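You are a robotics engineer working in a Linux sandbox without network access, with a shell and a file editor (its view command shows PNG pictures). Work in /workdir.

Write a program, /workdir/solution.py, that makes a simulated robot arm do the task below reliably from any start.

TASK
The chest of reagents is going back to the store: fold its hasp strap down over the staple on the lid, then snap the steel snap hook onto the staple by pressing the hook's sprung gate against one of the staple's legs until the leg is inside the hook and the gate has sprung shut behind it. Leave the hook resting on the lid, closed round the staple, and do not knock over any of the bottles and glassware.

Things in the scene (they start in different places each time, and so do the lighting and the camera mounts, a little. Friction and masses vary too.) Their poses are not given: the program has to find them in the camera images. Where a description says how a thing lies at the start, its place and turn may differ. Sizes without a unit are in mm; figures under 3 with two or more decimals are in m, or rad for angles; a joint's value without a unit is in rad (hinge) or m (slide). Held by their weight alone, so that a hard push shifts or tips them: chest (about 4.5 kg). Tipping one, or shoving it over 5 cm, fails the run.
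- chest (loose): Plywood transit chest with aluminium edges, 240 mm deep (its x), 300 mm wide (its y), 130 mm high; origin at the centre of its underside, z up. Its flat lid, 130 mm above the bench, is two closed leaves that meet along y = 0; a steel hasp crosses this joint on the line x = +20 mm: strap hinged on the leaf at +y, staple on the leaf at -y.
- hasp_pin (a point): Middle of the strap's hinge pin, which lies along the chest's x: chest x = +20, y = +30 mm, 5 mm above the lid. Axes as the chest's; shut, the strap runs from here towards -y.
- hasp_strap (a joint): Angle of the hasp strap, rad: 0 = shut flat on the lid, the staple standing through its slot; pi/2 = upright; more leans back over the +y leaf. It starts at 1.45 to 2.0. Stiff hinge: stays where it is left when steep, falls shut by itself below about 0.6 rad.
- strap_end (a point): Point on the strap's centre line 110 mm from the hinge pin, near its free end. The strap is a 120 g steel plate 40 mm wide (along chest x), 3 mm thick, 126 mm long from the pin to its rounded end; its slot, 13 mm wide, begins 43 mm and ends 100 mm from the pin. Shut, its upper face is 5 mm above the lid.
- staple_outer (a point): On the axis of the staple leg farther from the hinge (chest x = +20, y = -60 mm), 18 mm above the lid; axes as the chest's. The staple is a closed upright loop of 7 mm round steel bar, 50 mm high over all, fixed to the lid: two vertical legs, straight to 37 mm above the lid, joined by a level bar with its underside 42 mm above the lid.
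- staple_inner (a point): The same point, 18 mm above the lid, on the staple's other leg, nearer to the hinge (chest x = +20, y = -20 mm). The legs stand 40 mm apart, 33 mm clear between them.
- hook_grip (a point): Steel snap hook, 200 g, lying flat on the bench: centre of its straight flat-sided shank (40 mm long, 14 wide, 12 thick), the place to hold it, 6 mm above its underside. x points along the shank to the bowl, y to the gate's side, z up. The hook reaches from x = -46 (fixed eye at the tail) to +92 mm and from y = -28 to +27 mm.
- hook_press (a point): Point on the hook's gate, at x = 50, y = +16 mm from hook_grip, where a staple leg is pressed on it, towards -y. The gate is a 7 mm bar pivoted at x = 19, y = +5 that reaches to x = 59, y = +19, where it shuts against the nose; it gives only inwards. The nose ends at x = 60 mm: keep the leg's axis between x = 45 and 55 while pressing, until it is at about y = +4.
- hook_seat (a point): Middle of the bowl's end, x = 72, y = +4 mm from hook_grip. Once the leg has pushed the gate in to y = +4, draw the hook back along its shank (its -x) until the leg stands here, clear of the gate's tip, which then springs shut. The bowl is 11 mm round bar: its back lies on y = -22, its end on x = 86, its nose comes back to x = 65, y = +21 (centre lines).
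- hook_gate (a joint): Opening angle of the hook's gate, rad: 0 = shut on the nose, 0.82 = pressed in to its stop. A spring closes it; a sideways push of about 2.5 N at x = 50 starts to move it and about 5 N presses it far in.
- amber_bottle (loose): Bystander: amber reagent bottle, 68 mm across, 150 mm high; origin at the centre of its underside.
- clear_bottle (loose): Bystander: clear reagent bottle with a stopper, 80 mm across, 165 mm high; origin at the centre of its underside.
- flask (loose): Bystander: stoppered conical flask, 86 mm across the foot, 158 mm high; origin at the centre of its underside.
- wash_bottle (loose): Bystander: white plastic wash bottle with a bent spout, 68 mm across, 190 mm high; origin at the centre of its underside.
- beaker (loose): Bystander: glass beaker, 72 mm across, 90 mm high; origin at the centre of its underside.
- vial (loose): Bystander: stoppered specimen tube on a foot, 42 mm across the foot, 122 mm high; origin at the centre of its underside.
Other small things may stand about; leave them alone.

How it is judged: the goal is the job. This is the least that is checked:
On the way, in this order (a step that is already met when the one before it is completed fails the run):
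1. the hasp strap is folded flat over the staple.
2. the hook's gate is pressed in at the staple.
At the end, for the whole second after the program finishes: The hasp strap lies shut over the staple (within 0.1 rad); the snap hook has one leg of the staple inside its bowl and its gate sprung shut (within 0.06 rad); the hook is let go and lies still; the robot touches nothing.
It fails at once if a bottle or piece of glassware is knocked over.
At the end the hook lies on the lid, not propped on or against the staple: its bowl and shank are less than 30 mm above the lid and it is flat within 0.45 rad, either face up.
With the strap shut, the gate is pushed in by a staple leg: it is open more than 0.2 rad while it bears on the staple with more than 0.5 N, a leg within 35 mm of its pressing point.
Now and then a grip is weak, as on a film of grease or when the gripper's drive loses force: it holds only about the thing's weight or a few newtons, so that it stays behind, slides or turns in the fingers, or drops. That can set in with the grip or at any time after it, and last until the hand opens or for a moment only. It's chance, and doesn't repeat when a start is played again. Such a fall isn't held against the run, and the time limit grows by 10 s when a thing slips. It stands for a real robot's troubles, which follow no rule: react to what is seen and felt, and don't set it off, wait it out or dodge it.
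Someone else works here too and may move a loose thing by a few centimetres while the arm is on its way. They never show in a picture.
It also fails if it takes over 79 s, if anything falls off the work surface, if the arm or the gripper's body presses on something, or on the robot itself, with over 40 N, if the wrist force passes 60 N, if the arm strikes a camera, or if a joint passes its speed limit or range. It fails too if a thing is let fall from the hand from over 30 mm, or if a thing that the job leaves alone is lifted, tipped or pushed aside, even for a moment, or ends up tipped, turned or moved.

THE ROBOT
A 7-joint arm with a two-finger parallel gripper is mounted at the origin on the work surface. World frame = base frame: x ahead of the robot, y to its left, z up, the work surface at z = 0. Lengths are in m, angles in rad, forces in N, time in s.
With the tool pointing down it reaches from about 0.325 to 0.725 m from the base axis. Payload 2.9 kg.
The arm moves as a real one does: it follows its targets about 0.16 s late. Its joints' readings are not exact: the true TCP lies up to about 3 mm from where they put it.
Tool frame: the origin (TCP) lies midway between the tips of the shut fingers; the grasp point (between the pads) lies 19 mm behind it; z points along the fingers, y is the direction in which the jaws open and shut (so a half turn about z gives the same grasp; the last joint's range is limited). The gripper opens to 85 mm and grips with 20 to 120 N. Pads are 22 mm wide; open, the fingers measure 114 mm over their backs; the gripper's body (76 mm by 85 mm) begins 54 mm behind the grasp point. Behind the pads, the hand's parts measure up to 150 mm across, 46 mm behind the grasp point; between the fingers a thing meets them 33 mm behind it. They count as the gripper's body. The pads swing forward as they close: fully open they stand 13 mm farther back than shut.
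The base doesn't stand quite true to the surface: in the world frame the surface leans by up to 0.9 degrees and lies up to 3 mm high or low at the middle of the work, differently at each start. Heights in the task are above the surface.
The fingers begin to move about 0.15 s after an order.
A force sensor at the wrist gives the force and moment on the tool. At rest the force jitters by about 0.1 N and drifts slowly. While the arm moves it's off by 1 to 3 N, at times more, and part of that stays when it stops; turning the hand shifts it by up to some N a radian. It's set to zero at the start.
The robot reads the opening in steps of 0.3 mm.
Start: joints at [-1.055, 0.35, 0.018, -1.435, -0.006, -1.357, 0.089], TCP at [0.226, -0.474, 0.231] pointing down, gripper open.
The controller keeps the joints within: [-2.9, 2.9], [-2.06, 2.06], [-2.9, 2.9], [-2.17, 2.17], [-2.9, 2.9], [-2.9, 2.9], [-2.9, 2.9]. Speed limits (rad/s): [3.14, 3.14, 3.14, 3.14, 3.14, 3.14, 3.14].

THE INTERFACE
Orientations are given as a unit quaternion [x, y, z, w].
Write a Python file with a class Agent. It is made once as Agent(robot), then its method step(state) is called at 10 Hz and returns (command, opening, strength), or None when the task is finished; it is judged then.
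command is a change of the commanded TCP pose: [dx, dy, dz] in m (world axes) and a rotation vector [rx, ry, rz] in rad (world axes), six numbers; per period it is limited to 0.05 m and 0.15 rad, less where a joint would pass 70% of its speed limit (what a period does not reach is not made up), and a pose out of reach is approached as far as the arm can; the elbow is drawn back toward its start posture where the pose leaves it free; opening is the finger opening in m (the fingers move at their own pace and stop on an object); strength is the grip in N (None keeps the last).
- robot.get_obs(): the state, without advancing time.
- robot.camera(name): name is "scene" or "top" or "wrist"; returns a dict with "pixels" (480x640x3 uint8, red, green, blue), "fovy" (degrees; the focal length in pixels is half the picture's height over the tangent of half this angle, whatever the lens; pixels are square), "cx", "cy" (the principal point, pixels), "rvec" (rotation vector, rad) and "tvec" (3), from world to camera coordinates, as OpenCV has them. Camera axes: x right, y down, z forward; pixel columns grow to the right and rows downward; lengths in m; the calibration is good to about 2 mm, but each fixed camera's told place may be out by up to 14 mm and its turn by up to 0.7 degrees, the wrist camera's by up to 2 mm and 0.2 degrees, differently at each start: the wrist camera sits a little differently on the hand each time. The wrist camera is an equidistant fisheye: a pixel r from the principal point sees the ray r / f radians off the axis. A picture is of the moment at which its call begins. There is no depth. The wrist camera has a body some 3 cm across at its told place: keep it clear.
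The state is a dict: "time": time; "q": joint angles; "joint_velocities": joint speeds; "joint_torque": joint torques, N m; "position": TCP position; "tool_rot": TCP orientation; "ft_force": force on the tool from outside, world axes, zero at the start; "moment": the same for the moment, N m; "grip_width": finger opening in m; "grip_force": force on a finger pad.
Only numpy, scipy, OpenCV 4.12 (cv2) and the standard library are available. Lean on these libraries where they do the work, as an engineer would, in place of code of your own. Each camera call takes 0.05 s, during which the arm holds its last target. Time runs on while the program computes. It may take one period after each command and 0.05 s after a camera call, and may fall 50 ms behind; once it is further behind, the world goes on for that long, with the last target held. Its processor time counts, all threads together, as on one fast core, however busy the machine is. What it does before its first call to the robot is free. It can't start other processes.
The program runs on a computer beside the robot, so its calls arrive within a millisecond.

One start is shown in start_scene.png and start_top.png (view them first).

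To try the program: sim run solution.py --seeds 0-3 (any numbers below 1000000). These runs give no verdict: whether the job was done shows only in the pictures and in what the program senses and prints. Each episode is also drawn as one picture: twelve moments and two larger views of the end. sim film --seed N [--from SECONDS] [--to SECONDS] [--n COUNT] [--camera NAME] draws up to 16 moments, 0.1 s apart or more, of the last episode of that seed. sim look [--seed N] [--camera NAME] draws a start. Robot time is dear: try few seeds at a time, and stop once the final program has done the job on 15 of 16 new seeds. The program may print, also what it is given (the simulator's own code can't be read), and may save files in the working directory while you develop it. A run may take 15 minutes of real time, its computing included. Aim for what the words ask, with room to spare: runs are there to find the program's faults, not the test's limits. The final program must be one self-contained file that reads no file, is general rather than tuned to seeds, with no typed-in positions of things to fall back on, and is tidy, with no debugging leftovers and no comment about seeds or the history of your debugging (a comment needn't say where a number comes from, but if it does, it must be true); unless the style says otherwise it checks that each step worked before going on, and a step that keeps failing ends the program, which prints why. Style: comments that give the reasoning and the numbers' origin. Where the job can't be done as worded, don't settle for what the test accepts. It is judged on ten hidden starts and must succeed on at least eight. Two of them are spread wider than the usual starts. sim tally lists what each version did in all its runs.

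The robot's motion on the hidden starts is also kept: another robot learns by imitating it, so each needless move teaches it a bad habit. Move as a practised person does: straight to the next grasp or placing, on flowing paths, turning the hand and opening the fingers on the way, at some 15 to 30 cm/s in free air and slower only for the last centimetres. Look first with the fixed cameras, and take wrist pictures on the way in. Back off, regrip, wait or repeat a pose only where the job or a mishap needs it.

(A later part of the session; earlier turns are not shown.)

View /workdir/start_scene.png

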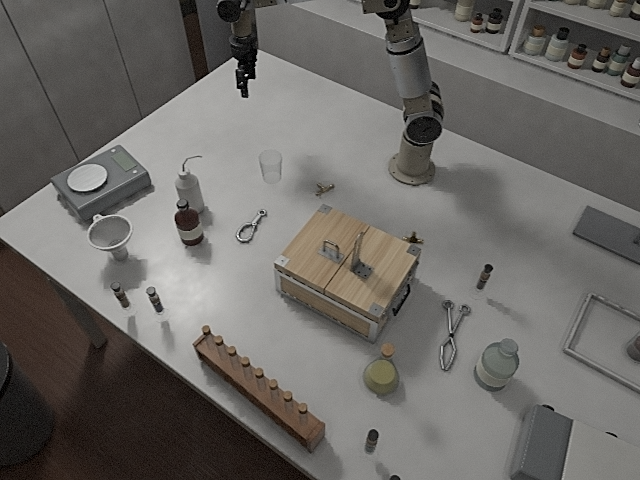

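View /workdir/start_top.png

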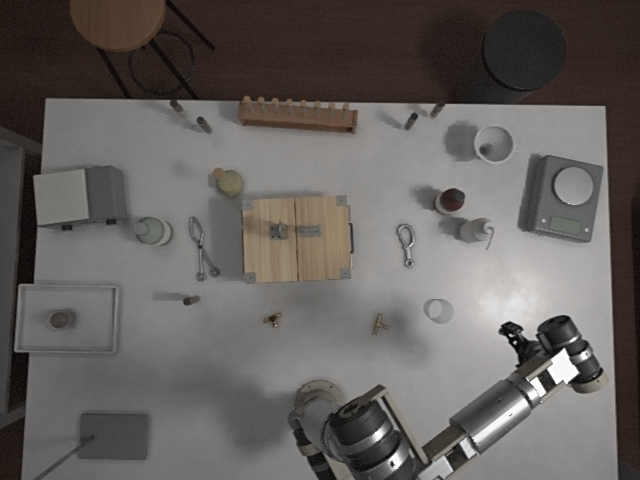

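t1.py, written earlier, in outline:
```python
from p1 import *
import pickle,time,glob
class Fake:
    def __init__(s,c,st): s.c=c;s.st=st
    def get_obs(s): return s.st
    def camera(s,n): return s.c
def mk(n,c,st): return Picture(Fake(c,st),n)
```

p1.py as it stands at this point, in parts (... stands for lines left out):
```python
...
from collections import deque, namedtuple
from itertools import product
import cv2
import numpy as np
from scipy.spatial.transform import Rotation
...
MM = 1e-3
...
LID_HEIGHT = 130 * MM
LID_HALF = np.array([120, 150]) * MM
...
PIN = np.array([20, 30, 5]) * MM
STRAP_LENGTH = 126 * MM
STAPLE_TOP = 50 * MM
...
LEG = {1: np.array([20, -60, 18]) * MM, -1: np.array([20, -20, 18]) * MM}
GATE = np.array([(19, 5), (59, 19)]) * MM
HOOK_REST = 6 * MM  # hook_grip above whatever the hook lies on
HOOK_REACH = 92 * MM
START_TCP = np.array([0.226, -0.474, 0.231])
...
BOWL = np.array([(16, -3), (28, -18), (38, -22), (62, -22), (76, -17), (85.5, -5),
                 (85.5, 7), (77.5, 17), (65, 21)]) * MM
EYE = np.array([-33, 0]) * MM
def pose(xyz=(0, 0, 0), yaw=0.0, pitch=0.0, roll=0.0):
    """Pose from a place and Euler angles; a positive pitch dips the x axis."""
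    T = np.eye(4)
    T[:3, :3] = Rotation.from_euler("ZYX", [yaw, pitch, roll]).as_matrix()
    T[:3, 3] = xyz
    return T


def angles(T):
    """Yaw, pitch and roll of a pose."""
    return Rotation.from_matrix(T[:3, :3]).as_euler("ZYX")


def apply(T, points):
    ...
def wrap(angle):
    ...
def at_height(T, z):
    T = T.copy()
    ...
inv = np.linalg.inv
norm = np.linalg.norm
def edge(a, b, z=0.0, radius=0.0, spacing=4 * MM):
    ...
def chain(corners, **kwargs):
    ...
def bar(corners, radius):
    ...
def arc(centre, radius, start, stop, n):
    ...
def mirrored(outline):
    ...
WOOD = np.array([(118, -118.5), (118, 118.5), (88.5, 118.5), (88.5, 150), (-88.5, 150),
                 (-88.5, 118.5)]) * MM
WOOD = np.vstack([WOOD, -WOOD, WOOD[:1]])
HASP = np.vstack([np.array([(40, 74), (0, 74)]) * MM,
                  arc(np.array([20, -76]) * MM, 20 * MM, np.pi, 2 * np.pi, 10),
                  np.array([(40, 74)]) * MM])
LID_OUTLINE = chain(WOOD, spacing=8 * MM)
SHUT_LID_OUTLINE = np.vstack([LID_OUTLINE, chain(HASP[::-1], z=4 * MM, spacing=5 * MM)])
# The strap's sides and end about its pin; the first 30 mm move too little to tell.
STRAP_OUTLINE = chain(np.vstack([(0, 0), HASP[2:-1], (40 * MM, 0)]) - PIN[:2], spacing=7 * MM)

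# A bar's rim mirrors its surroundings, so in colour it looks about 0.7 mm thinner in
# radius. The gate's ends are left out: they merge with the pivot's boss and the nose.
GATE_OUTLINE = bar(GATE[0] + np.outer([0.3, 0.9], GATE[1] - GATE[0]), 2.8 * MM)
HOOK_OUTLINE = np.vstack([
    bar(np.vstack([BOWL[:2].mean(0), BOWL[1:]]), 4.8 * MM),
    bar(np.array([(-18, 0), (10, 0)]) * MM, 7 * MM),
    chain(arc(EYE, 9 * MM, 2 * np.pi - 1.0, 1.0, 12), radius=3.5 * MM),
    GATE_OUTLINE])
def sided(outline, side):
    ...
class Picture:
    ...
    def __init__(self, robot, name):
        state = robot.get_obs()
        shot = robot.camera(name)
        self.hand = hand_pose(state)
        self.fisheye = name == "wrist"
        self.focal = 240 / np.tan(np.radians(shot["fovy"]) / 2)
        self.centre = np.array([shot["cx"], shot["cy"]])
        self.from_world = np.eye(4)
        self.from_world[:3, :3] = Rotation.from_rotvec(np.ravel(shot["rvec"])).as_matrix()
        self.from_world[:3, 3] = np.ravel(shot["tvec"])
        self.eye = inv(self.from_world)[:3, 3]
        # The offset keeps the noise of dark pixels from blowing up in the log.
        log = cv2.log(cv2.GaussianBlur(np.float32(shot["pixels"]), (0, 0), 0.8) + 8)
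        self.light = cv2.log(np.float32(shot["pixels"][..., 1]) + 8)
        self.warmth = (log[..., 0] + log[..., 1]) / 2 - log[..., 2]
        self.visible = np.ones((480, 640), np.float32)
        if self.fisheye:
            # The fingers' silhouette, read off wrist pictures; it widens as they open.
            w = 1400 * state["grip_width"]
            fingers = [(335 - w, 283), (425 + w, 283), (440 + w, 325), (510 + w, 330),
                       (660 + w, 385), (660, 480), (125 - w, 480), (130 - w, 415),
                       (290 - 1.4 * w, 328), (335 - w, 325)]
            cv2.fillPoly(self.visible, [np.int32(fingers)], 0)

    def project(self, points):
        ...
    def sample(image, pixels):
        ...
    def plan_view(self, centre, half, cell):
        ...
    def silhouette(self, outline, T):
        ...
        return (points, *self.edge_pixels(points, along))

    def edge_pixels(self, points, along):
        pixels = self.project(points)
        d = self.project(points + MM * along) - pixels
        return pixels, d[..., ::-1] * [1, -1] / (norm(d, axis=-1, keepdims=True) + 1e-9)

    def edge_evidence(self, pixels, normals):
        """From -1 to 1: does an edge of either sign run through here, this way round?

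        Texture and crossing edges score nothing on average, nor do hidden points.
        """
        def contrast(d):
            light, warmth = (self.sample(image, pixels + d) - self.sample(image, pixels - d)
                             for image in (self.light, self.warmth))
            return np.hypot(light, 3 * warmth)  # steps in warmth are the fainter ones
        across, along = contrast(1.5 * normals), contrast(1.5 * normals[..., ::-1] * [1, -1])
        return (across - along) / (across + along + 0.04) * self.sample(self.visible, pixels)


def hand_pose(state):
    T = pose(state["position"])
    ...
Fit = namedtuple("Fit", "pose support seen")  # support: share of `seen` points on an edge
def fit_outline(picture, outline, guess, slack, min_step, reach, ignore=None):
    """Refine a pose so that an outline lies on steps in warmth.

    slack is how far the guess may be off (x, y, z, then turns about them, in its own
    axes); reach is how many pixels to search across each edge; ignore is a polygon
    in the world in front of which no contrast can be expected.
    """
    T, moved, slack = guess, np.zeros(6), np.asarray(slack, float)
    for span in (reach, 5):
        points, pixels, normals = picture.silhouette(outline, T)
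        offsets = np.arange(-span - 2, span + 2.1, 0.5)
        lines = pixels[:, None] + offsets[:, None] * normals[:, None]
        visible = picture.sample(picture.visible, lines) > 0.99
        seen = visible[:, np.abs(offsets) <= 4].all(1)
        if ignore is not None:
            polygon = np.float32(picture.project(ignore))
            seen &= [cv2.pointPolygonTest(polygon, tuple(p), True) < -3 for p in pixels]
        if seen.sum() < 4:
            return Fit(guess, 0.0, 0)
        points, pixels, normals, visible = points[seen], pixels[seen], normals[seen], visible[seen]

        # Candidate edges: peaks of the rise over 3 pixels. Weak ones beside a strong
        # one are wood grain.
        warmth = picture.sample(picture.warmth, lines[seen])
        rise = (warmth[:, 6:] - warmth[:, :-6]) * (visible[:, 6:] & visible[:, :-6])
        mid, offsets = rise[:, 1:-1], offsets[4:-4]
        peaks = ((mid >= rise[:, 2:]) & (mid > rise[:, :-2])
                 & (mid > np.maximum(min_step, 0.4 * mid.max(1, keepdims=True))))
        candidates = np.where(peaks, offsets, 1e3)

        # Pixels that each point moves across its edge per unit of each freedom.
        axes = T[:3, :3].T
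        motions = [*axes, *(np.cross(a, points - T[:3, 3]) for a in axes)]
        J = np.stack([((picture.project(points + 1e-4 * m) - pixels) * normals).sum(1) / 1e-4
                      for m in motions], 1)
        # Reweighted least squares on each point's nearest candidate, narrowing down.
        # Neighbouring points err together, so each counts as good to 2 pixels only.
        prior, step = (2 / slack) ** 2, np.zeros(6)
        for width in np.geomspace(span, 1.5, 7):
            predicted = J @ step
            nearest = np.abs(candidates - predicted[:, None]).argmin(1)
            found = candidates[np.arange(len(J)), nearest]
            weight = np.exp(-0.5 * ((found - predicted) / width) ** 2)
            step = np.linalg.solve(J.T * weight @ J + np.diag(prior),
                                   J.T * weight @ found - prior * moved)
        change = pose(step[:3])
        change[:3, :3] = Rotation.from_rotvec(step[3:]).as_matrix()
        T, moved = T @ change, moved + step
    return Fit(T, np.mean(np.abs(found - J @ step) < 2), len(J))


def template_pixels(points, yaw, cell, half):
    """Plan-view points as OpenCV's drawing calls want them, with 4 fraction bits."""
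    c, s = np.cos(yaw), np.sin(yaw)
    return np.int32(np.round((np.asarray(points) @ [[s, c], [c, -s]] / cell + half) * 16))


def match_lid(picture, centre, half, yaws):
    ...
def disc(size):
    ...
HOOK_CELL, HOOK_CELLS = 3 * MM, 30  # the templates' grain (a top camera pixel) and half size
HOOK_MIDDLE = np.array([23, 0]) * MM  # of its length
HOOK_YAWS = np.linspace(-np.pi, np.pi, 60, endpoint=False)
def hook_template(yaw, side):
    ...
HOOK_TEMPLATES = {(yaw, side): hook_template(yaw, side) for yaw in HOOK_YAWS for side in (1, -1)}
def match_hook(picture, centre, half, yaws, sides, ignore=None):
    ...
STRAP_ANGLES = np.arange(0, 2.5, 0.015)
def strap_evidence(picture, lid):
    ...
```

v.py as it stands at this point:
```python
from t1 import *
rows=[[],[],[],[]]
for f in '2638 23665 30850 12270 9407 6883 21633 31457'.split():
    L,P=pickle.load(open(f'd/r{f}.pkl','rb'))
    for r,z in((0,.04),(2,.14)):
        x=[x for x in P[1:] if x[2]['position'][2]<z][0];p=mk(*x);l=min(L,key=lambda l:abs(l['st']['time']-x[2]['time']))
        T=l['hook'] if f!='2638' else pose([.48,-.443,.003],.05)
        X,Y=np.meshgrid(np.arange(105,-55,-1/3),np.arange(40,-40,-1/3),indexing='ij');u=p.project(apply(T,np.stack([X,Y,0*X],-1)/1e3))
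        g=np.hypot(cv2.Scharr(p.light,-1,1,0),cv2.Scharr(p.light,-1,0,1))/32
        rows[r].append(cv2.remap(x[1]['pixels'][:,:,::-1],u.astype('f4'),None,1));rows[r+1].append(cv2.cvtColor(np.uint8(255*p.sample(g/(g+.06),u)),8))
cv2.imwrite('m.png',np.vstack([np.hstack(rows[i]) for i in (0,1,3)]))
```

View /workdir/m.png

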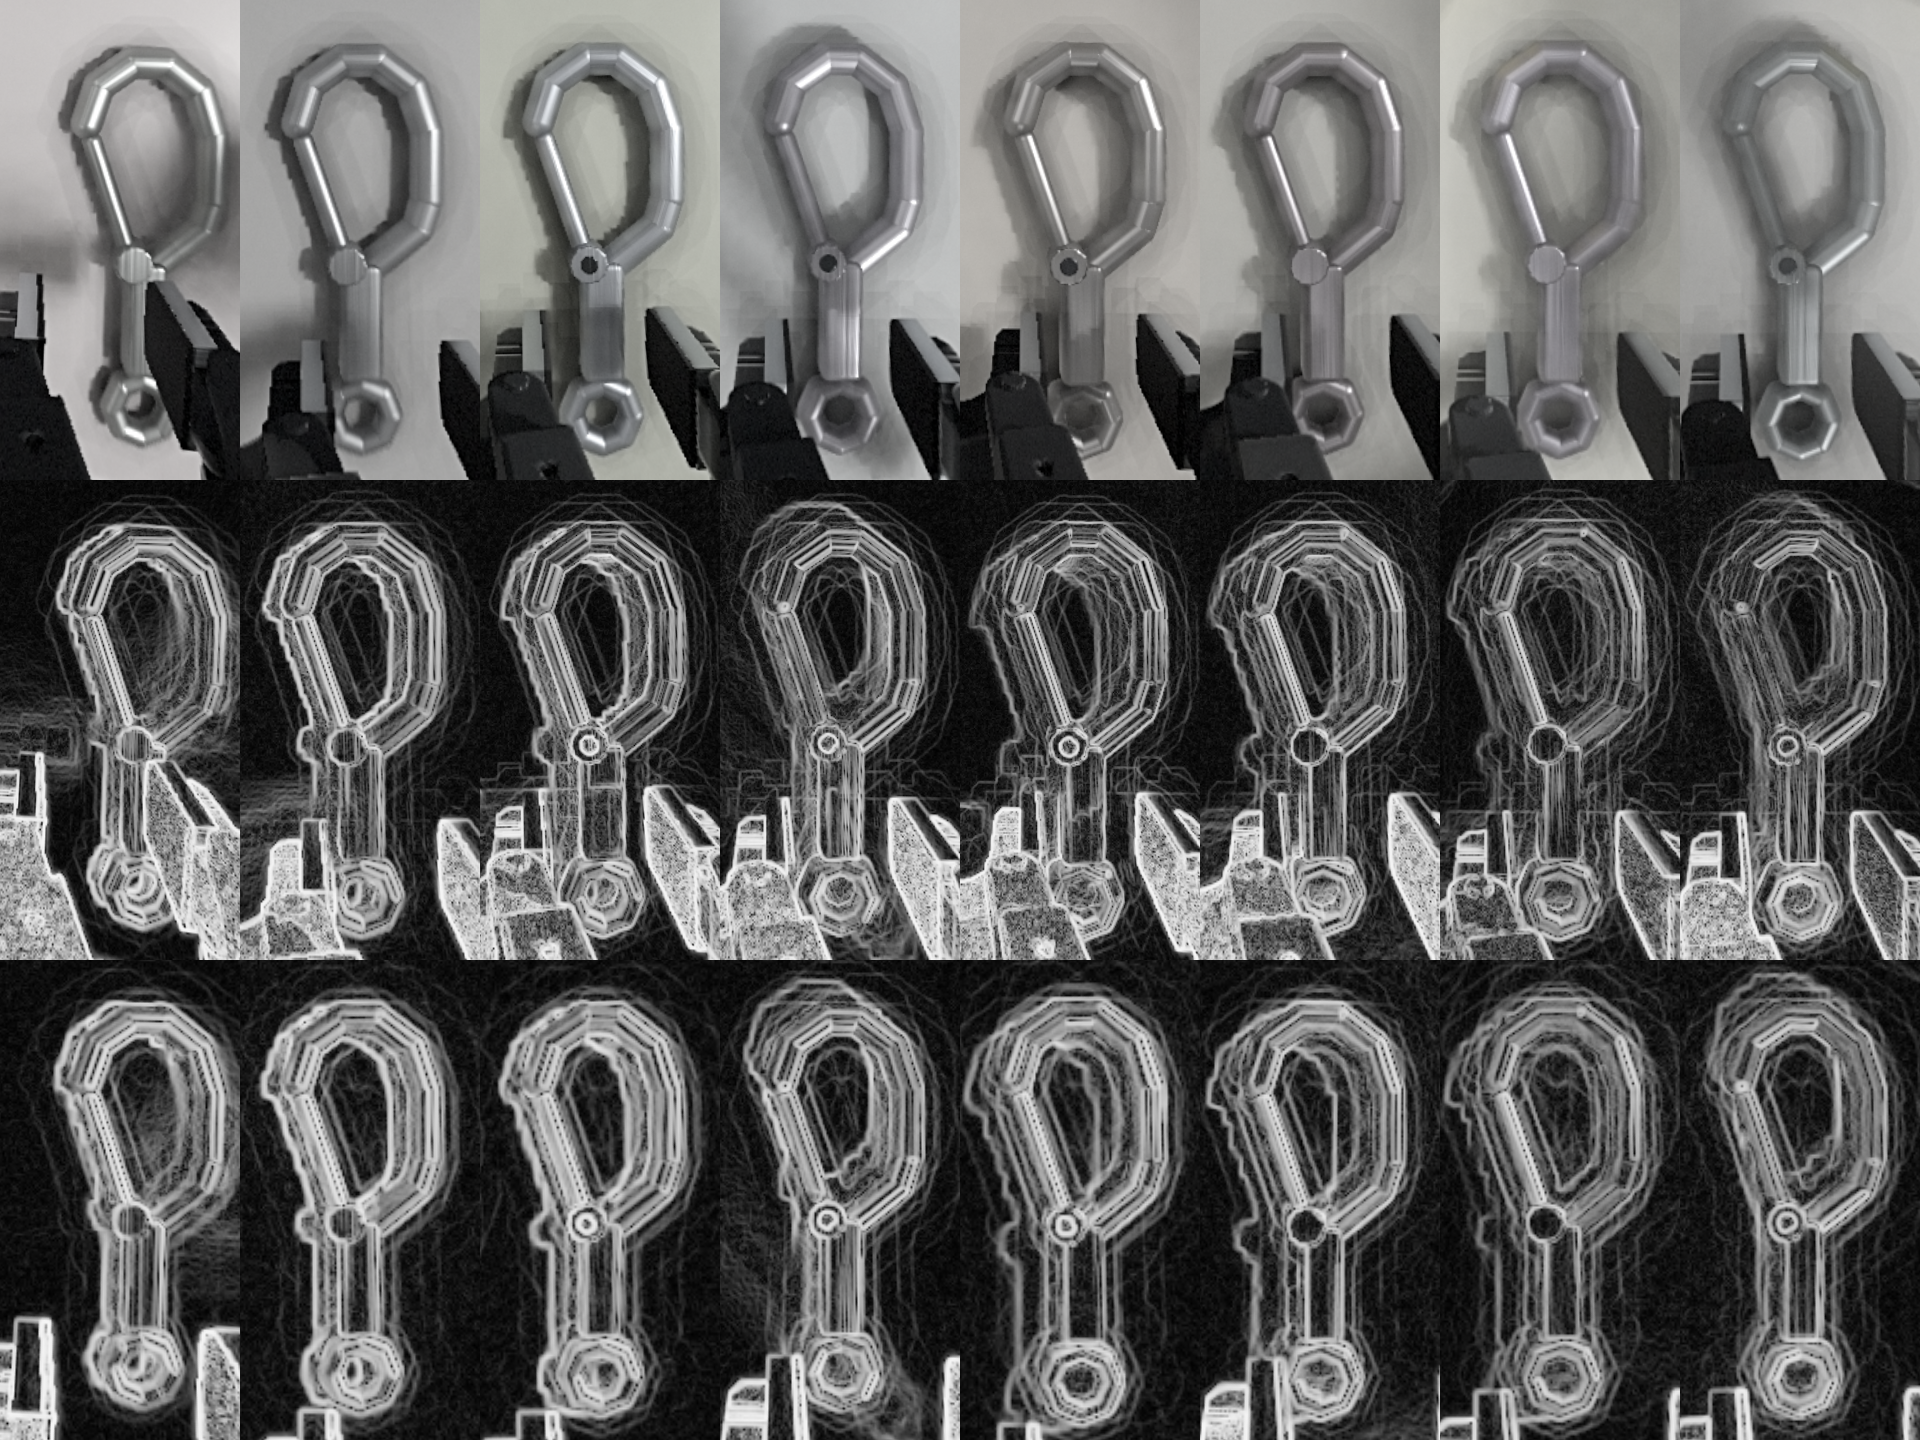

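```bash
cd /workdir; cp p1.py p1_old.py; python3 - <<'E'
s=open('p1.py').read()
a=s.index("# A bar's rim mirrors");b=s.index("def sided")
s=s[:a]+'''# The gate's ends are left out: they merge with the nose and with the boss round its
# pivot. Boss and shank are flat on top, so their upper edges are what shows.
GATE_OUTLINE = bar(GATE[0] + np.outer([0.25, 0.9], GATE[1] - GATE[0]), 3.2 * MM)
BODY_OUTLINE = np.vstack([
    bar(np.vstack([BOWL[:2].mean(0), BOWL[1:]]), 5.3 * MM),
    bar(arc(EYE, 9 * MM, 2 * np.pi - 0.8, 0.8, 10), 3.7 * MM),
    edge((-18 * MM, 7 * MM), (10 * MM, 7 * MM), z=4 * MM),
    edge((14 * MM, -7 * MM), (-18 * MM, -7 * MM), z=4 * MM),
    chain(arc(GATE[0], 6 * MM, 2 * np.pi, 0, 12), z=6 * MM)])
HOOK_OUTLINE = np.vstack([BODY_OUTLINE, GATE_OUTLINE])


'''+s[b:]
s=s.replace("        self.visible = np.ones","        self.tint = log[..., 0] - log[..., 1]\n        self.visible = np.ones")
s=s.replace("def template_pixels",'''RIM_STEP = 0.4 * MM
RIM_TAPS = np.array([-10, -7, -4, -2, 0, 2, 5])  # in steps, outwards from the rim
RIM_WEIGHTS = np.load("w.npy")


def rim_slopes(picture, points, pixels, normals, reach):
    """Squashed slopes of brightness (signed, then its size) and of colour across edges."""
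    scale = picture.focal / norm(points - picture.eye, axis=1)[:, None, None]
    n = reach + 12
    lines = pixels[:, None] + scale * RIM_STEP * np.arange(-n, n + 1)[:, None] * normals[:, None]
    along = scale * MM * (normals[:, ::-1] * [1, -1])[:, None]
    slopes = []
    for image in (picture.light, picture.warmth, picture.tint):
        profile = sum(picture.sample(image, lines + k * along) for k in (-1, 0, 1)) / 3
        slopes.append(profile[:, 3:-1] - profile[:, 1:-3])
    light, colour = slopes[0] / (np.abs(slopes[0]) + 0.05), np.hypot(*slopes[1:])
    return np.stack([light, np.abs(light), colour / (colour + 0.01)]), scale.ravel()


def fit_hook(picture, outline, guess, slack):
    """Refine the hook's pose so that its outline lies on what looks like a bar's rim.

    The steel's tint varies and may be the bench's own, and its shadows have sharper
    edges than it has, so no single kind of edge will do. slack is as for the lid.
    The support is the mean rim score above that of the neighbourhood.
    """
    T, moved, slack = guess, np.zeros(6), np.asarray(slack, float)
    reach = 25
    for spread in (slack, slack / 3):
        points, pixels, normals = picture.silhouette(outline, T)
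        seen = picture.sample(picture.visible, pixels) > 0.99
        if seen.sum() < 8:
            return Fit(guess, 0.0, 0)
        points, pixels, normals = points[seen], pixels[seen], normals[seen]
        slopes, scale = rim_slopes(picture, points, pixels, normals, reach)
        taps = slopes[:, :, np.arange(2 * reach + 1)[:, None] + 10 + RIM_TAPS]
        scores = np.einsum("cpot,ct->po", taps, RIM_WEIGHTS)
        scores -= scores.mean(1, keepdims=True)
        scores[:, [0, -1]] = 0  # stands for everything out of reach
        J = picture.edge_motion(T, points, pixels, normals) / (scale[:, None] * RIM_STEP)

        def support(steps):
            columns = np.clip(np.rint(steps @ J.T) + reach, 0, 2 * reach).astype(int)
            return scores[np.arange(len(J)), columns].mean(-1)
        # The score has many side peaks: close in on the best of a shrinking cloud of trials.
        step, shape = np.zeros(6), np.diag(spread)
        for trials in TRIALS:
            steps = step + trials @ shape
            cost = 0.02 * (((steps + moved) / slack) ** 2).sum(1) - support(steps)
            best = steps[np.argsort(cost)[:30]]
            step, shape = best.mean(0), 1.1 * np.linalg.cholesky(np.cov(best.T)).T
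        T, moved = T @ nudge(step), moved + step
    return Fit(T, support(step), len(J))


def template_pixels''')
s=s.replace("RIM_STEP = 0.4","TRIALS = np.random.default_rng(0).normal(size=(7, 400, 6))\nRIM_STEP = 0.4")
a=s.index("        # Pixels that each point moves");b=s.index("        # Reweighted least")
s=s[:a]+"        J = picture.edge_motion(T, points, pixels, normals)\n"+s[b:]
s=s.replace("    def edge_evidence",'''    def edge_motion(self, T, points, pixels, normals):
        """Pixels that each point moves across its edge per unit of T's six freedoms."""
        axes = T[:3, :3].T
        motions = [*axes, *(np.cross(a, points - T[:3, 3]) for a in axes)]
        return np.stack([((self.project(points + 1e-4 * m) - pixels) * normals).sum(1) / 1e-4
                         for m in motions], 1)

    def edge_evidence''')
s=s.replace('''        change = pose(step[:3])
        change[:3, :3] = Rotation.from_rotvec(step[3:]).as_matrix()
        T, moved = T @ change, moved + step
''','''        T, moved = T @ nudge(step), moved + step
''')
s=s.replace("def angles(T)",'''def nudge(step):
    """Pose from a shift and a rotation vector."""
    T = np.eye(4)
    T[:3, :3] = Rotation.from_rotvec(step[3:]).as_matrix()
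    T[:3, 3] = step[:3]
    return T


def angles(T)''')
open('p1.py','w').write(s)
import numpy as np;np.save('w.npy',np.zeros((3,7)))
E
cat > train.py <<'E'
from t1 import *
import p1,p1_old,copy
from scipy.optimize import minimize
from scipy.special import logsumexp,softmax
D=[]
for f in '2638 23665 30850 12270 9407 6883 21633 31457'.split():
    L,P=pickle.load(open(f'd/r{f}.pkl','rb'))
    for x in P[1:]:
        l=min(L,key=lambda l:abs(l['st']['time']-x[2]['time']))
        if not(l['w'][:4] in('pick','carr','lay_') and l['ev']): continue
        p=mk(*x);ig=apply(l['lid'],np.c_[HASP,0*HASP[:,0]+.005])
        if l['w'][:4]=='pick':
            g=l['hook'] if f!='2638' else pose([.479,-.447,.003],.05)
            if norm(p.eye[:2]-g[:2,3])>.12: continue
            k='lie';sl=[.004,.004,.005,.003,.003,.05]
        elif l['held'] is None: continue
        else: g=p.hand@pose([.003,0,0]);sl=[.003,.002,.0015,.005,.08,.03];k='strap' if l['w'][0]=='l' else 'air' if norm((p.hand-l['lid'])[:2,3])>.18 else 'wood'
        r=fit_outline(p,p1_old.HOOK_OUTLINE,g,np.array(sl)*[1,1,1,1,.3,1],.006,10,ig)
        q=copy.copy(p);q.warmth=np.float32(cv2.GaussianBlur(np.random.randn(480,640),(0,0),1.5)*.01);q.tint=q.warmth[::-1].copy()
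        D.append(dict(f=f,k=k,p=p,q=q,g=g,sl=sl,T=r.pose,ok=r.support>.78))
def train():
    X=[]
    for d in D:
        if d['ok']:
            for p in (d['p'],d['q'])[:1+(d['k']=='lie')]:
                a,b,c=p.silhouette(HOOK_OUTLINE,d['T']);m=p.sample(p.visible,b)>.99;s,_=rim_slopes(p,a[m],b[m],c[m],20)
                X.append(s[:,:,np.arange(41)[:,None]+10+RIM_TAPS].transpose(1,2,0,3).reshape(m.sum(),41,-1))
    X=np.concatenate(X).astype('f8')
    def f(w):
        z=X@w;return (logsumexp(z,1)-z[:,20]).mean()+.002*w@w,np.einsum('po,pof->f',softmax(z,1),X)/len(X)-X[:,20].mean(0)+.004*w
    r=minimize(f,np.zeros(21),jac=True);p1.RIM_WEIGHTS=r.x.reshape(3,7).round(1);print(r.fun,p1.RIM_WEIGHTS)
for it in range(2):
    train()
    for d in D:
        r=fit_hook(d['p'],HOOK_OUTLINE,d['T'] if d['ok'] else d['g'],d['sl']);d['T']=r.pose;d['ok']=True
np.save('w.npy',p1.RIM_WEIGHTS)
np.set_printoptions(precision=1)
for f in dict.fromkeys(d['f'] for d in D):
  for k in('lie','air','wood','strap'):
    o=''
    for w in 'pq':
        R=[]
        for d in D:
            if d['f']==f and d['k']==k:
                t=time.time();r=fit_hook(d[w],HOOK_OUTLINE,d['g']@nudge(np.random.randn(6)*d['sl']*.5),d['sl']);t=time.time()-t;T=r.pose if k=='lie' else inv(d['p'].hand)@r.pose
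                R.append([*T[:3,3]*1e3,*np.degrees(angles(T)[:2]),r.support])
        if R:o+=f' {np.mean(R,0)} sd{np.std(R,0)[:5]} min {np.min(R,0)[5]:.1f} |'
    if o:print(f,k,o)
print(t)
E
OMP_NUM_THREADS=1 python3 train.py
```

```text
2.5944567440662643 [[-0.2 -0.3 -0.9 -0.9  0.   0.2  0.6]
 [ 0.6  1.3  0.4 -0.2  1.9  0.6 -2.2]
 [-0.6  0.8  0.7  1.4  2.6  1.8 -0.6]]
2.4032168608349314 [[-0.3 -0.2 -1.  -1.4  0.2  0.2  0.7]
 [ 0.9  1.2  0.1 -0.5  2.9  0.5 -2.4]
 [-0.6  1.   0.5  1.   2.3  2.4 -1.1]]
2638 lie  [ 479.7 -451.4   -2.5    1.5   -0.     3.4] sd[0.8 0.8 1.5 0.4 0.1] min 2.7 | [ 479.8 -451.4   -1.8    1.5   -0.     2.5] sd[0.8 0.8 1.6 0.2 0. ] min 2.1 |
23665 lie  [ 370.5 -426.1    0.7  -24.4   -0.1    3.4] sd[0.5 0.4 1.8 0.5 0. ] min 1.8 | [ 370.5 -426.2    1.   -24.2   -0.     2.6] sd[0.4 0.3 2.  0.6 0.1] min 1.6 |
23665 air  [ 2.2 -0.1  1.3 -0.  -1.6  3.5] sd[0. 0. 0. 0. 0.] min 3.5 | [ 2.4 -1.1  0.4  0.7 -2.2  2.5] sd[0. 0. 0. 0. 0.] min 2.5 |
30850 lie  [ 593.7 -262.2    1.8   -8.5   -0.1    4.3] sd[0.3 0.6 0.4 0.2 0.2] min 3.5 | [ 593.8 -262.1    2.5   -8.6   -0.1    2.8] sd[0.4 0.6 0.7 0.3 0.1] min 2.5 |
30850 air  [ 3.6  0.4  0.2 -0.3 -1.   4.8] sd[0.1 0.2 0.5 0.2 0.5] min 4.4 | [ 3.5  0.5 -0.1 -0.4 -1.4  2.9] sd[0.2 0.2 1.  0.5 1.4] min 2.6 |
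30850 wood  [ 3.5  0.8  0.5 -0.8 -0.7  4.1] sd[0. 0. 0. 0. 0.] min 4.1 | [ 3.6  0.6  0.3 -0.6 -0.8  2.4] sd[0. 0. 0. 0. 0.] min 2.4 |
12270 lie  [426.1 417.2   3.2  17.5  -0.1   3.6] sd[0.4 0.6 0.6 0.3 0. ] min 3.2 | [426.1 417.1   3.7  17.7   0.    2.7] sd[0.4 0.7 0.7 0.2 0. ] min 2.4 |
12270 air  [ 5.   1.1 -0.2 -0.6  0.4  4. ] sd[0.2 0.3 1.1 0.2 1.3] min 3.4 | [ 4.9  1.  -0.2 -0.4  0.   2.7] sd[0.1 0.1 0.6 0.3 0.8] min 2.2 |
12270 wood  [ 4.8  0.7 -1.3 -0.4 -0.6  4.1] sd[0.2 0.4 0.8 0.4 0.8] min 3.6 | [ 4.9  0.6 -0.5 -0.3  0.3  2.3] sd[0.2 0.2 0.8 0.3 1. ] min 2.2 |
12270 strap  [ 4.8  0.6 -0.8  0.1 -0.6  3.2] sd[0.2 0.5 0.2 0.7 0.5] min 3.0 | [ 4.3 -0.1  0.1 -0.1  0.8  1.8] sd[0.7 1.3 0.9 0.7 1.2] min 1.3 |
9407 lie  [490.1 429.9   4.2 -28.6  -0.    3.1] sd[0.6 1.  0.5 0.2 0.1] min 2.7 | [490.2 430.    5.1 -28.8  -0.    2.5] sd[0.6 0.8 0.7 0.3 0.1] min 2.2 |
9407 air  [ 3.4 -0.8  0.5  0.   1.9  3.2] sd[0.2 0.4 0.6 0.4 2.8] min 2.9 | [ 3.3 -0.9 -0.2  0.3  0.7  2.5] sd[0.2 0.3 0.3 0.4 2.9] min 2.0 |
9407 wood  [ 3.3 -0.5  0.6 -0.3  2.8  4. ] sd[0.1 0.1 0.8 0.1 0.8] min 3.5 | [ 3.3 -0.9 -0.   0.2  2.4  2.3] sd[0.1 0.5 0.9 0.4 0.6] min 2.0 |
9407 strap  [ 2.6 -0.3 -1.1 -0.8  2.3  2.8] sd[0.2 0.2 0.2 0.2 0.3] min 2.6 | [ 2.8 -0.8 -1.1 -0.2  2.9  1.8] sd[0.1 0.8 0.6 0.8 0.5] min 1.5 |
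6883 lie  [461.7 435.6   1.8 -22.3   0.    3.7] sd[0.6 0.5 0.8 0.3 0.1] min 3.4 | [461.7 435.6   1.8 -22.3   0.    2.6] sd[0.6 0.7 0.5 0.2 0.1] min 2.4 |
6883 air  [ 4.6 -0.2  1.3 -0.1 -2.1  3.7] sd[0.2 0.3 0.6 0.3 0.8] min 3.2 | [ 4.5 -0.3  0.9  0.  -2.6  2.4] sd[0.2 0.3 0.6 0.3 0.8] min 2.0 |
6883 wood  [ 4.5 -0.4  0.4  0.2 -3.5  3.9] sd[0.1 0.2 0.1 0.2 0.2] min 3.8 | [ 4.5 -0.1  1.4 -0.1 -2.4  2.2] sd[0.2 0.3 0.4 0.2 0.3] min 2.1 |
6883 strap  [ 4.6 -0.5  0.8  0.2 -2.6  3.1] sd[0.1 0.3 0.8 0.3 0.9] min 3.1 | [ 4.5 -0.2  0.7 -0.2 -2.4  1.9] sd[0.5 0.5 0.7 0.6 0.4] min 1.8 |
21633 lie  [531.  344.5   2.5 -20.9   0.1   3.6] sd[0.4 0.7 0.7 0.3 0.2] min 3.4 | [531.  344.4   2.8 -20.9   0.1   2.3] sd[0.4 0.8 0.7 0.3 0.1] min 2.0 |
21633 air  [ 3.4 -0.2  0.7  0.4 -0.8  4. ] sd[0.1 0.5 0.4 0.5 0.7] min 3.7 | [ 3.4 -0.1  1.   0.2 -0.9  2.2] sd[0.1 0.4 0.2 0.3 0.5] min 1.9 |
21633 wood  [ 3.4 -0.3  0.8  0.4 -0.9  3.9] sd[0.2 0.3 0.8 0.3 0.9] min 3.5 | [ 3.6 -0.5  0.4  0.6 -0.8  2.2] sd[0.2 0.3 0.3 0.4 0.8] min 2.0 |
21633 strap  [ 3.7 -0.4  1.5  0.7 -0.3  3.1] sd[0.2 0.4 0.9 0.5 1.5] min 2.9 | [ 3.5 -0.8  0.3  1.1 -1.6  1.9] sd[0.3 0.7 0.9 0.9 0.9] min 1.8 |
31457 lie  [574.8 269.8   2.2  -6.3   0.4   3.3] sd[0.4 0.6 0.7 0.3 0.1] min 3.1 | [574.8 269.8   2.7  -6.2   0.5   2.4] sd[0.4 0.5 0.7 0.2 0.1] min 1.9 |
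31457 air  [ 4.5  0.9  0.5 -0.1 -1.4  3.8] sd[0.1 0.3 0.3 0.5 0.8] min 3.1 | [ 4.5  0.9  0.8 -0.  -1.2  2.6] sd[0.1 0.2 0.6 0.4 0.6] min 1.9 |
31457 wood  [ 4.4  1.   0.1 -0.3 -1.8  3.9] sd[0.1 0.1 0.4 0.1 0.6] min 3.3 | [ 4.5  1.   0.5 -0.3 -1.4  2.4] sd[0.2 0.3 0.8 0.3 0.9] min 2.0 |
31457 strap  [ 4.3  1.   0.1 -0.2 -1.7  3. ] sd[0.3 0.1 0.3 0.1 0.7] min 3.0 | [ 3.9  0.9 -0.1 -0.3 -0.5  1.7] sd[0.1 0.  0.2 0.  0.7] min 1.7 |
0.008626222610473633
```

```bash
cd /workdir; python3 - <<'E'
import numpy as np
s=open('p1.py').read()
w=np.load('w.npy')
s=s.replace('RIM_WEIGHTS = np.load("w.npy")','''# How the three slopes of rim_slopes() speak for a rim: a sharp edge with a change of
# colour, brighter towards the crest inside and calm outside. The weights were fitted
# by logistic regression to wrist pictures of the hook lying and held.
RIM_WEIGHTS = np.array(['''+(',\n'+' '*24).join(str(r.tolist()) for r in w)+'])')
s+='''# Radius at the foot, radius at the top and height of the straight part of the vessels:
# amber bottle, wash bottle or beaker; clear bottle; flask; vial. Foot radii are from
# the description (not the vial's, which is its tube's); the rest is from pictures.
VESSELS = np.array([(35, 35, 88), (40, 40, 98), (42, 16, 100), (11, 11, 100)]) * MM


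def vessel_evidence(picture, feet):
    """For each kind of vessel and each place: do its flanks and its foot's near arc show?"""
    towards = (picture.eye - feet) * [1, 1, 0]
    distance = norm(towards, axis=1, keepdims=True)
    bearing = np.arctan2(towards[:, 1:2], towards[:, :1])
    evidence = []
    for foot, top, height in VESSELS:
        # A flank is where the line of sight grazes the cone or cylinder.
        at_eye = foot + (top - foot) * (picture.eye[2] - feet[:, 2:]) / height
        graze = np.arccos(np.clip(at_eye / distance, -0.95, 0.95))
        up = np.r_[np.zeros(8), np.tile(np.linspace(0.15, 0.95, 4), 2)]
        a = bearing + graze * np.r_[np.linspace(-0.9, 0.9, 8), np.repeat([-1, 1], 4)]
        radial = np.stack([np.cos(a), np.sin(a), np.zeros_like(a)], -1)
        flank = (top - foot) * radial + [0, 0, height]
        points = feet[:, None] + foot * radial + up[:, None] * flank
        along = np.where(up[:, None] > 0, flank / height, radial[..., [1, 0, 2]] * [-1, 1, 0])
        seen = picture.edge_evidence(*picture.edge_pixels(points, along))
        # A shadow's edge may look like one of the three parts, but not like all.
        parts = np.stack([part.mean(1) for part in np.split(seen, [8, 12], axis=1)])
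        evidence.append((parts.mean(0) + parts.min(0)) / 2 * (distance[:, 0] > 1.2 * top))
    return np.array(evidence)


'''
open('p1.py','w').write(s)
E
cat > t6.py <<'E'
from t1 import *
out=[]
for f in '2638 23665 30850 12270 9407 6883 21633 31457'.split():
    L,P=pickle.load(open(f'd/r{f}.pkl','rb'));H=[l['hook'] for l in L if l['w'][:4]=='pick'][-1] if f!='2638' else pose([.4797,-.4514,-.002],.026)
    g=np.array([(x,y,-6) for x in range(-100,101,5) for y in range(-150,151,5) if 50<abs(y) and np.hypot(x,y)<155])*MM;feet=apply(H,g);E=[];fal=[];gate=[];ms=[]
    for x in P[1:]:
        l=min(L,key=lambda l:abs(l['st']['time']-x[2]['time']));p=mk(*x)
        if l['w'][:4]=='pick' and norm(p.eye[:2]-H[:2,3])<.2 and p.eye[2]>.27:
            t=time.time();E.append(vessel_evidence(p,feet));t=time.time()-t;last=p;I=x[1]['pixels'][:,:,::-1].copy();sl=[.004,.004,.005,.003,.003,.05]
            m=match_hook(p,H[:3,3],.09,HOOK_YAWS,[1,-1])[0];ms.append((round(float(m[0]),2),m[2],round(float(fit_hook(p,HOOK_OUTLINE,m[1],sl).support),1)))
            fal.append([fit_hook(p,mirrored(HOOK_OUTLINE),H,sl).support,fit_hook(p,HOOK_OUTLINE,H@pose([.025,0,0]),sl).support,fit_hook(p,HOOK_OUTLINE,H@pose([0,.02,0]),sl).support])
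        if l['w'][:4]=='snap':
            r=fit_hook(p,BODY_OUTLINE,p.hand@pose([.003,0,0]),[.003,.002,.0015,.005,.08,.03]);gate.append((r.support,fit_hook(p,GATE_OUTLINE,r.pose,[5e-4]*6).support))
    print(f,len(E),round(t,3),'false',np.max(fal,0),ms,'\n',np.array(gate).T);E=np.sort(E,0)[-3:].mean(0)
    for n in range(4):
        k,i=np.unravel_index(E.argmax(),E.shape);v=E[k,i];print('   ',k,g[i,:2]*1e3,round(v,2),end='');E[:,norm(g-g[i],axis=1)<.05]=0
        for z,r in((0,VESSELS[k,0]),(VESSELS[k,2],VESSELS[k,1])):
            u=np.int32(last.project(feet[i]+np.c_[arc(0,r,0,6.28,24),np.full(25,z)]));cv2.polylines(I,[u],0,(0,0,255) if v>.4 else (255,0,0))
        cv2.putText(I,'%.2f'%v,u[0],0,.6,(0,255,255),2)
    print();out.append(I[:380])
out.append(I[:380]*0);cv2.imwrite('m.png',np.vstack([np.hstack(out[i:i+3]) for i in(0,3,6)]))
E
OMP_NUM_THREADS=1 python3 t6.py
```

View /workdir/m.png

```text
2638 4 0.035 false [2.1 0.7 0.9] [(0.78, 1, 2.0), (0.8, 1, 2.7), (0.79, 1, 3.1), (0.75, 1, 3.6)] 
 []
    0 [  30. -100.] 0.41    0 [  20. -150.] 0.21    0 [100. -95.] 0.17    0 [-40. -80.] 0.14
23665 4 0.038 false [2.2 0.7 0.9] [(0.81, 1, 1.8), (0.81, 1, 1.8), (0.8, 1, 3.1), (0.8, 1, 3.7)] 
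 []
    0 [-80.  65.] 0.2    2 [100.  65.] 0.14    0 [  95. -120.] 0.1    1 [-5. 55.] 0.1
30850 5 0.035 false [2.5 1.  1.1] [(0.72, 1, 3.2), (0.77, 1, 3.5), (0.79, 1, 3.9), (0.79, 1, 4.1), (0.78, 1, 4.2)] 
 [[4.4 3.8 3.6]
 [4.9 4.2 4.1]]
    0 [30. 90.] 0.6    0 [ 10. 140.] 0.17    0 [100.  95.] 0.11    3 [ 65. 135.] 0.1
12270 5 0.038 false [2.2 0.9 0.9] [(0.81, 1, 3.2), (0.8, 1, 3.2), (0.79, 1, 3.3), (0.8, 1, 3.4), (0.8, 1, 3.6)] 
 [[ 4.3  4.1  3.8  3.9  3.5  3.6  3.3  2.6]
 [ 5.4  3.7  3.5  3.5  0.6  1.1 -0.1  4.3]]
    1 [ 90. 115.] 0.5    1 [30. 55.] 0.17    1 [ 10. 130.] 0.11    2 [ -30. -130.] 0.11
9407 5 0.037 false [1.9 0.8 0.7] [(0.79, 1, 2.4), (0.77, 1, 2.7), (0.76, 1, 2.8), (0.75, 1, 3.1), (0.76, 1, 3.1)] 
 [[3.8 3.7 3.9 3.9 3.8 3.6 3.8 3.3 2.4 2.4]
 [5.7 4.3 4.8 4.4 3.8 4.3 4.  0.2 4.3 4.3]]
    1 [  0. 105.] 0.51    0 [25. 60.] 0.16    3 [-35.  65.] 0.14    2 [-40. 140.] 0.11
6883 5 0.038 false [2.2 0.8 0.8] [(0.8, 1, 3.2), (0.81, 1, 3.5), (0.8, 1, 3.6), (0.79, 1, 3.4), (0.79, 1, 3.4)] 
 [[ 4.   3.9  3.7  3.5  3.6  3.7  3.5  3.1  2.8]
 [ 4.8  4.7  4.6  4.7  2.9  0.2 -0.1  5.3  5.2]]
    1 [10. 95.] 0.46    3 [ -20. -150.] 0.3    2 [-30. 140.] 0.14    1 [ -70. -135.] 0.13
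21633 5 0.032 false [2.2 0.8 0.7] [(0.8, 1, 3.4), (0.82, 1, 3.4), (0.82, 1, 3.4), (0.81, 1, 3.4), (0.8, 1, 3.6)] 
 [[4.2 4.2 4.  3.7 4.  3.7 3.7 3.  2.9]
 [5.  4.9 4.3 4.7 3.5 0.9 0.3 5.1 5.1]]
    1 [-75. 135.] 0.36    3 [95. 90.] 0.18    1 [20. 55.] 0.14    2 [   0. -120.] 0.1
31457 5 0.035 false [2.2 0.8 0.8] [(0.83, 1, 3.2), (0.83, 1, 3.1), (0.81, 1, 3.1), (0.82, 1, 3.2), (0.82, 1, 3.3)] 
 [[ 4.1  4.   4.3  4.1  4.   3.8  3.4  2.6  2.7]
 [ 3.7  3.   2.8  2.1  0.3  0.2 -0.2  3.8  4.1]]
    0 [25. 55.] 0.15    1 [ 65. -65.] 0.1    0 [ -60. -115.] 0.08    2 [-10. -70.] 0.07
```

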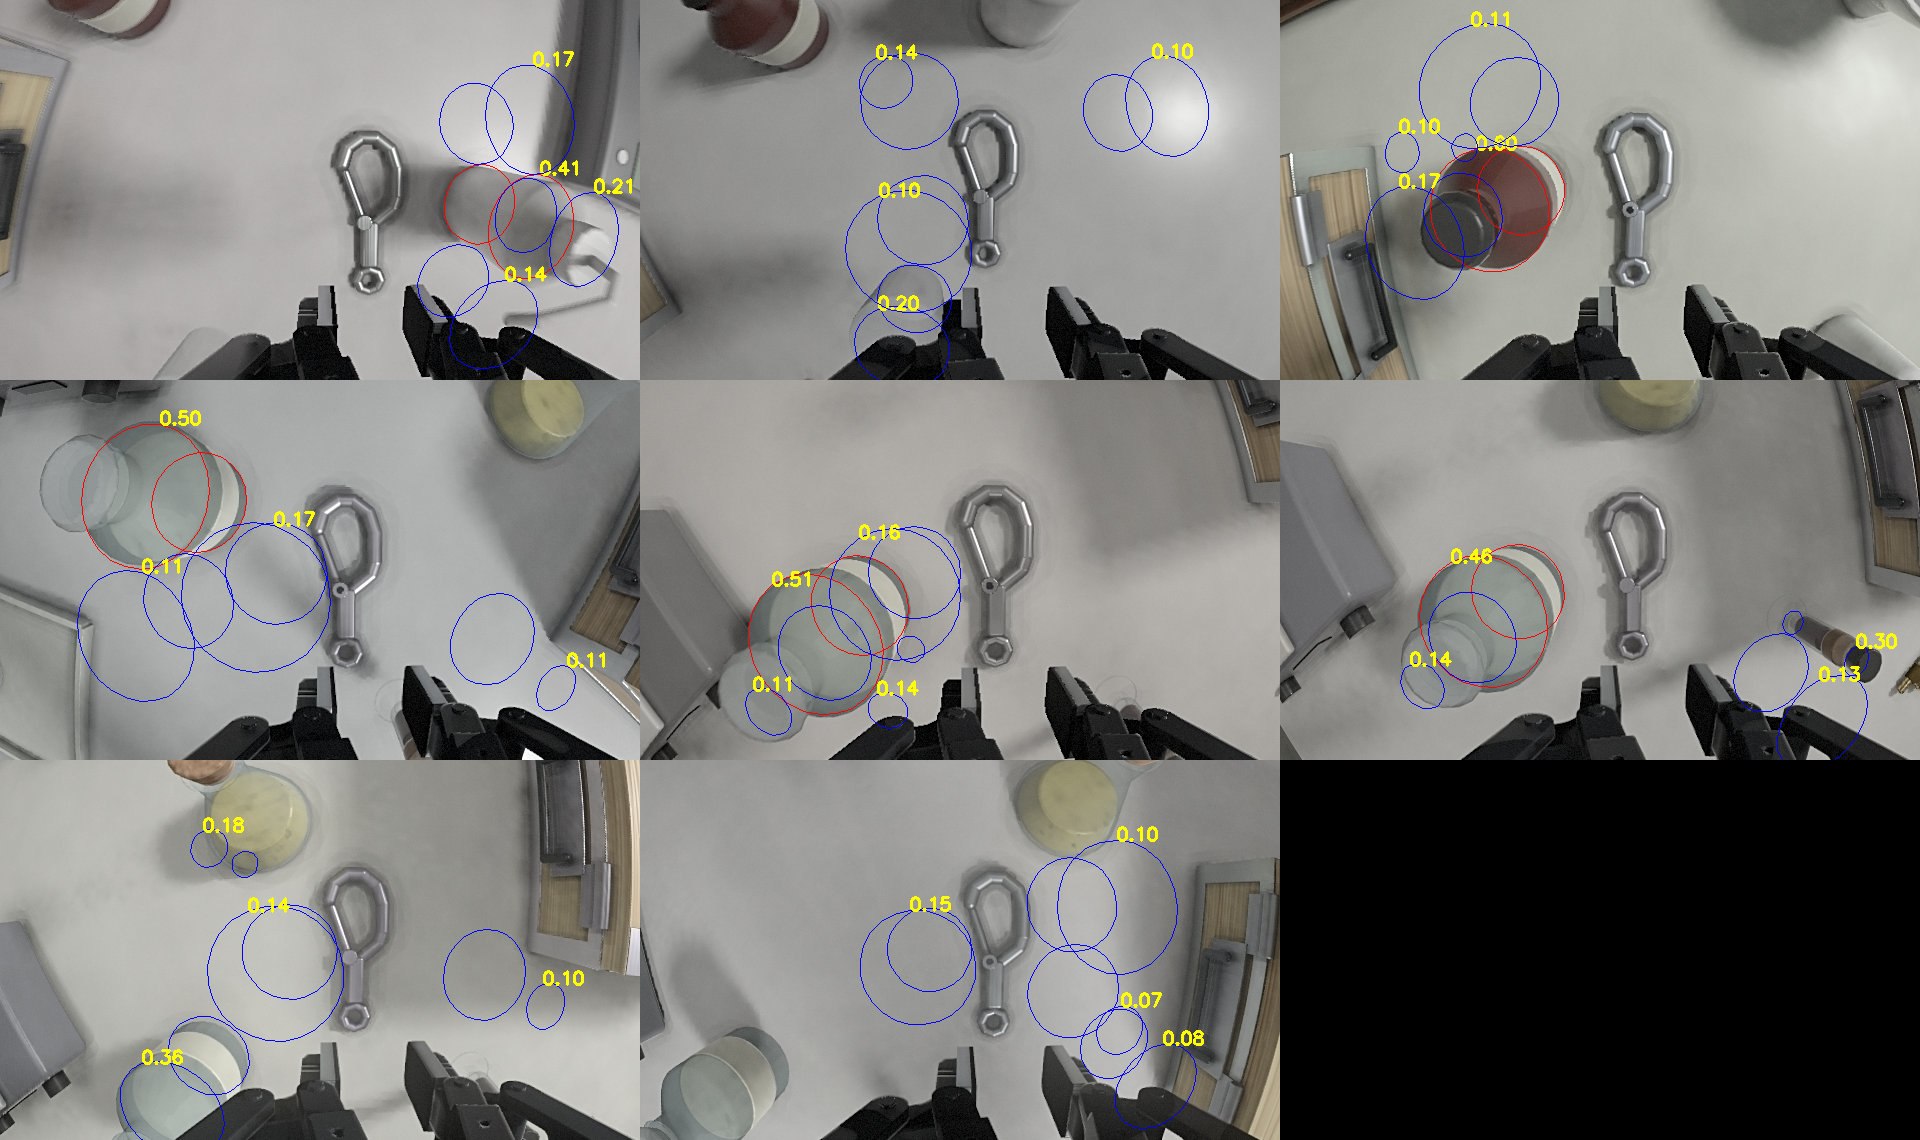

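```bash
cd /workdir; cat > t7.py <<'E'
from t1 import *
for f,k,c in(('6883',1,(10,95)),('9407',1,(0,105)),('30850',0,(30,90))):
    L,P=pickle.load(open(f'd/r{f}.pkl','rb'));H=[l['hook'] for l in L if l['w'][:4]=='pick'][-1]
    g=np.array([(x+c[0],y+c[1],-6) for x in range(-16,17) for y in range(-16,21)])*MM;print(f)
    for x in P[1:]:
        p=mk(*x)
        if norm(p.eye[:2]-H[:2,3])<.13:
            E=vessel_evidence(p,apply(H,g))[k];print('  %.1f'%x[2]['time'],apply(inv(H),p.hand[:3,3])*1e3,x[2]['ft_force'],g[E.argmax(),:2]*1e3,round(E.max(),2))
E
python3 t7.py; sim film --seed 3 --from 7.6 --to 10 --n 6 --camera scene
```

```text
6883
  6.6 [ 38.2 -80.3 223.5] [ 0.9 -0.6  1. ] [  1. 107.] 0.53
  6.8 [  3.5 -18.2 219. ] [ 0.2  0.7 -0.5] [ 9. 97.] 0.56
  7.1 [ -7.1   5.3 192.3] [ 0.9  0.6 -0. ] [ 9. 94.] 0.5
  7.3 [ -2.2   4.5 149. ] [-0.1  0.1 -0.5] [ 9. 95.] 0.67
  7.6 [  3.6   1.2 104.1] [ 0.3 -0.7 -0.3] [ 9. 95.] 0.53
  7.8 [ 2.2  1.  59.4] [-0.3 -1.1 -0.3] [11. 94.] 0.42
  8.1 [-0.5 -1.3 22.9] [-1.6 -2.8  1.1] [11. 97.] 0.3
  8.3 [-3.2 -0.3  3.3] [ 0.  -1.   0.1] [ 10. 107.] 0.28
  9.0 [-4.7 -0.1 -3.3] [0.4 0.9 3.5] [ 10. 109.] 0.33
  9.2 [-5.5 -3.3  0.2] [-0.3 -0.2 -5. ] [  9. 108.] 0.37
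  9.5 [-3.3 -0.8 46.5] [ 0.9 -1.  -1.9] [  8. 109.] 0.52
  9.8 [ -2.   -1.3 100.9] [ 0.9 -0.  -2.5] [  6. 109.] 0.51
  10.0 [ -2.9  -0.6 155.4] [ 0.3  0.3 -3.3] [  8. 108.] 0.54
  10.2 [ -3.1 -15.  196. ] [-0.8  3.1 -1.6] [  6. 108.] 0.53
  10.5 [ 21.8 -75.6 203.5] [-1.1  0.2 -2. ] [  7. 109.] 0.55
9407
  6.9 [ 32.7 -37.2 220.9] [-0.1 -0.4  0.6] [ -3. 105.] 0.56
  7.2 [ -4.2  -3.  207.4] [-0.1  0.2  0.2] [ -1. 107.] 0.58
  7.4 [ -5.7   4.6 170.3] [-0.3  0.  -0.2] [ -1. 103.] 0.55
  7.7 [ -4.7   4.2 125.9] [-0.2 -0.5 -0. ] [ -1. 104.] 0.6
  7.9 [-4.6  3.2 80.9] [-1.2 -1.  -0. ] [  1. 103.] 0.46
  8.2 [-4.3  1.7 37.6] [-0.  -0.9 -0.1] [  1. 103.] 0.44
  8.4 [-4.1 -1.2  8.6] [-0.9 -1.8  0.1] [ -1. 106.] 0.23
  8.7 [-3.  -1.  -1.8] [-0.4 -1.2  0.2] [  1. 110.] 0.21
  9.2 [-4.3  1.1 -2.5] [1.  1.4 7.2] [  1. 111.] 0.25
  9.4 [-6.1 -3.9 -0.3] [-0.3 -0.4 -3.7] [  0. 109.] 0.31
  9.7 [-3.6 -1.6 45.8] [ 0.9 -0.9 -2.2] [  1. 109.] 0.43
  9.9 [ -2.6  -1.6 100.1] [-0.1 -0.7 -2.5] [ -1. 107.] 0.49
  10.2 [ -3.4  -1.2 154.5] [-0.5 -0.3 -2.1] [  0. 108.] 0.55
  10.4 [  7.  -18.8 193.8] [-0.6  1.3 -1. ] [  0. 107.] 0.59
  10.7 [ 39.2 -72.2 200.8] [-0.1  2.2 -2.4] [ -1. 110.] 0.55
30850
  6.2 [-12.2  72.1 222.1] [1.  0.4 0. ] [14. 74.] 0.16
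  6.4 [ -7.5  14.2 212.6] [ 0.8 -1.   0.7] [32. 90.] 0.65
  6.7 [ -0.7   3.2 178.8] [-0.1 -0.2  0.2] [31. 91.] 0.7
  6.9 [  1.4   6.5 134.5] [0.1 0.3 0.2] [30. 91.] 0.67
  7.2 [ 1.4  6.2 89.4] [0.6 0.3 0.2] [30. 91.] 0.62
  7.4 [ 1.3  6.6 45.6] [-0.8 -0.2 -0.9] [31. 88.] 0.57
  7.7 [-0.7  3.7 15.2] [ 0.1  0.8 -0.5] [31. 87.] 0.54
  7.9 [-3.  -1.2  1.2] [ 0.6  0.  -0.3] [31. 87.] 0.49
  8.2 [-3.9 -3.8 -1.5] [ 0.3 -0.4 -0. ] [31. 88.] 0.6
  8.8 [-3.1 -0.5 -1.8] [ 0.6 -0.6  4.3] [31. 90.] 0.5
  9.1 [-7.7  1.5  0.6] [ 1.1  0.4 -4.2] [30. 89.] 0.45
  9.3 [-5.4 -0.  47.3] [ 0.4  0.3 -1.7] [32. 89.] 0.53
  9.6 [ -4.2   1.5 101.5] [-0.1  0.5 -1.6] [30. 90.] 0.58
  9.8 [ -3.8   2.4 155.9] [ 0.9 -0.6 -1.1] [30. 93.] 0.63
  10.1 [-10.5  17.7 196.2] [ 0.4 -1.9 -0.9] [31. 91.] 0.64
  10.3 [-27.7  86.6 203.2] [ 0.9  0.8 -1.7] [16. 74.] 0.29
picture: /workdir/pics/part_0_3.png
```

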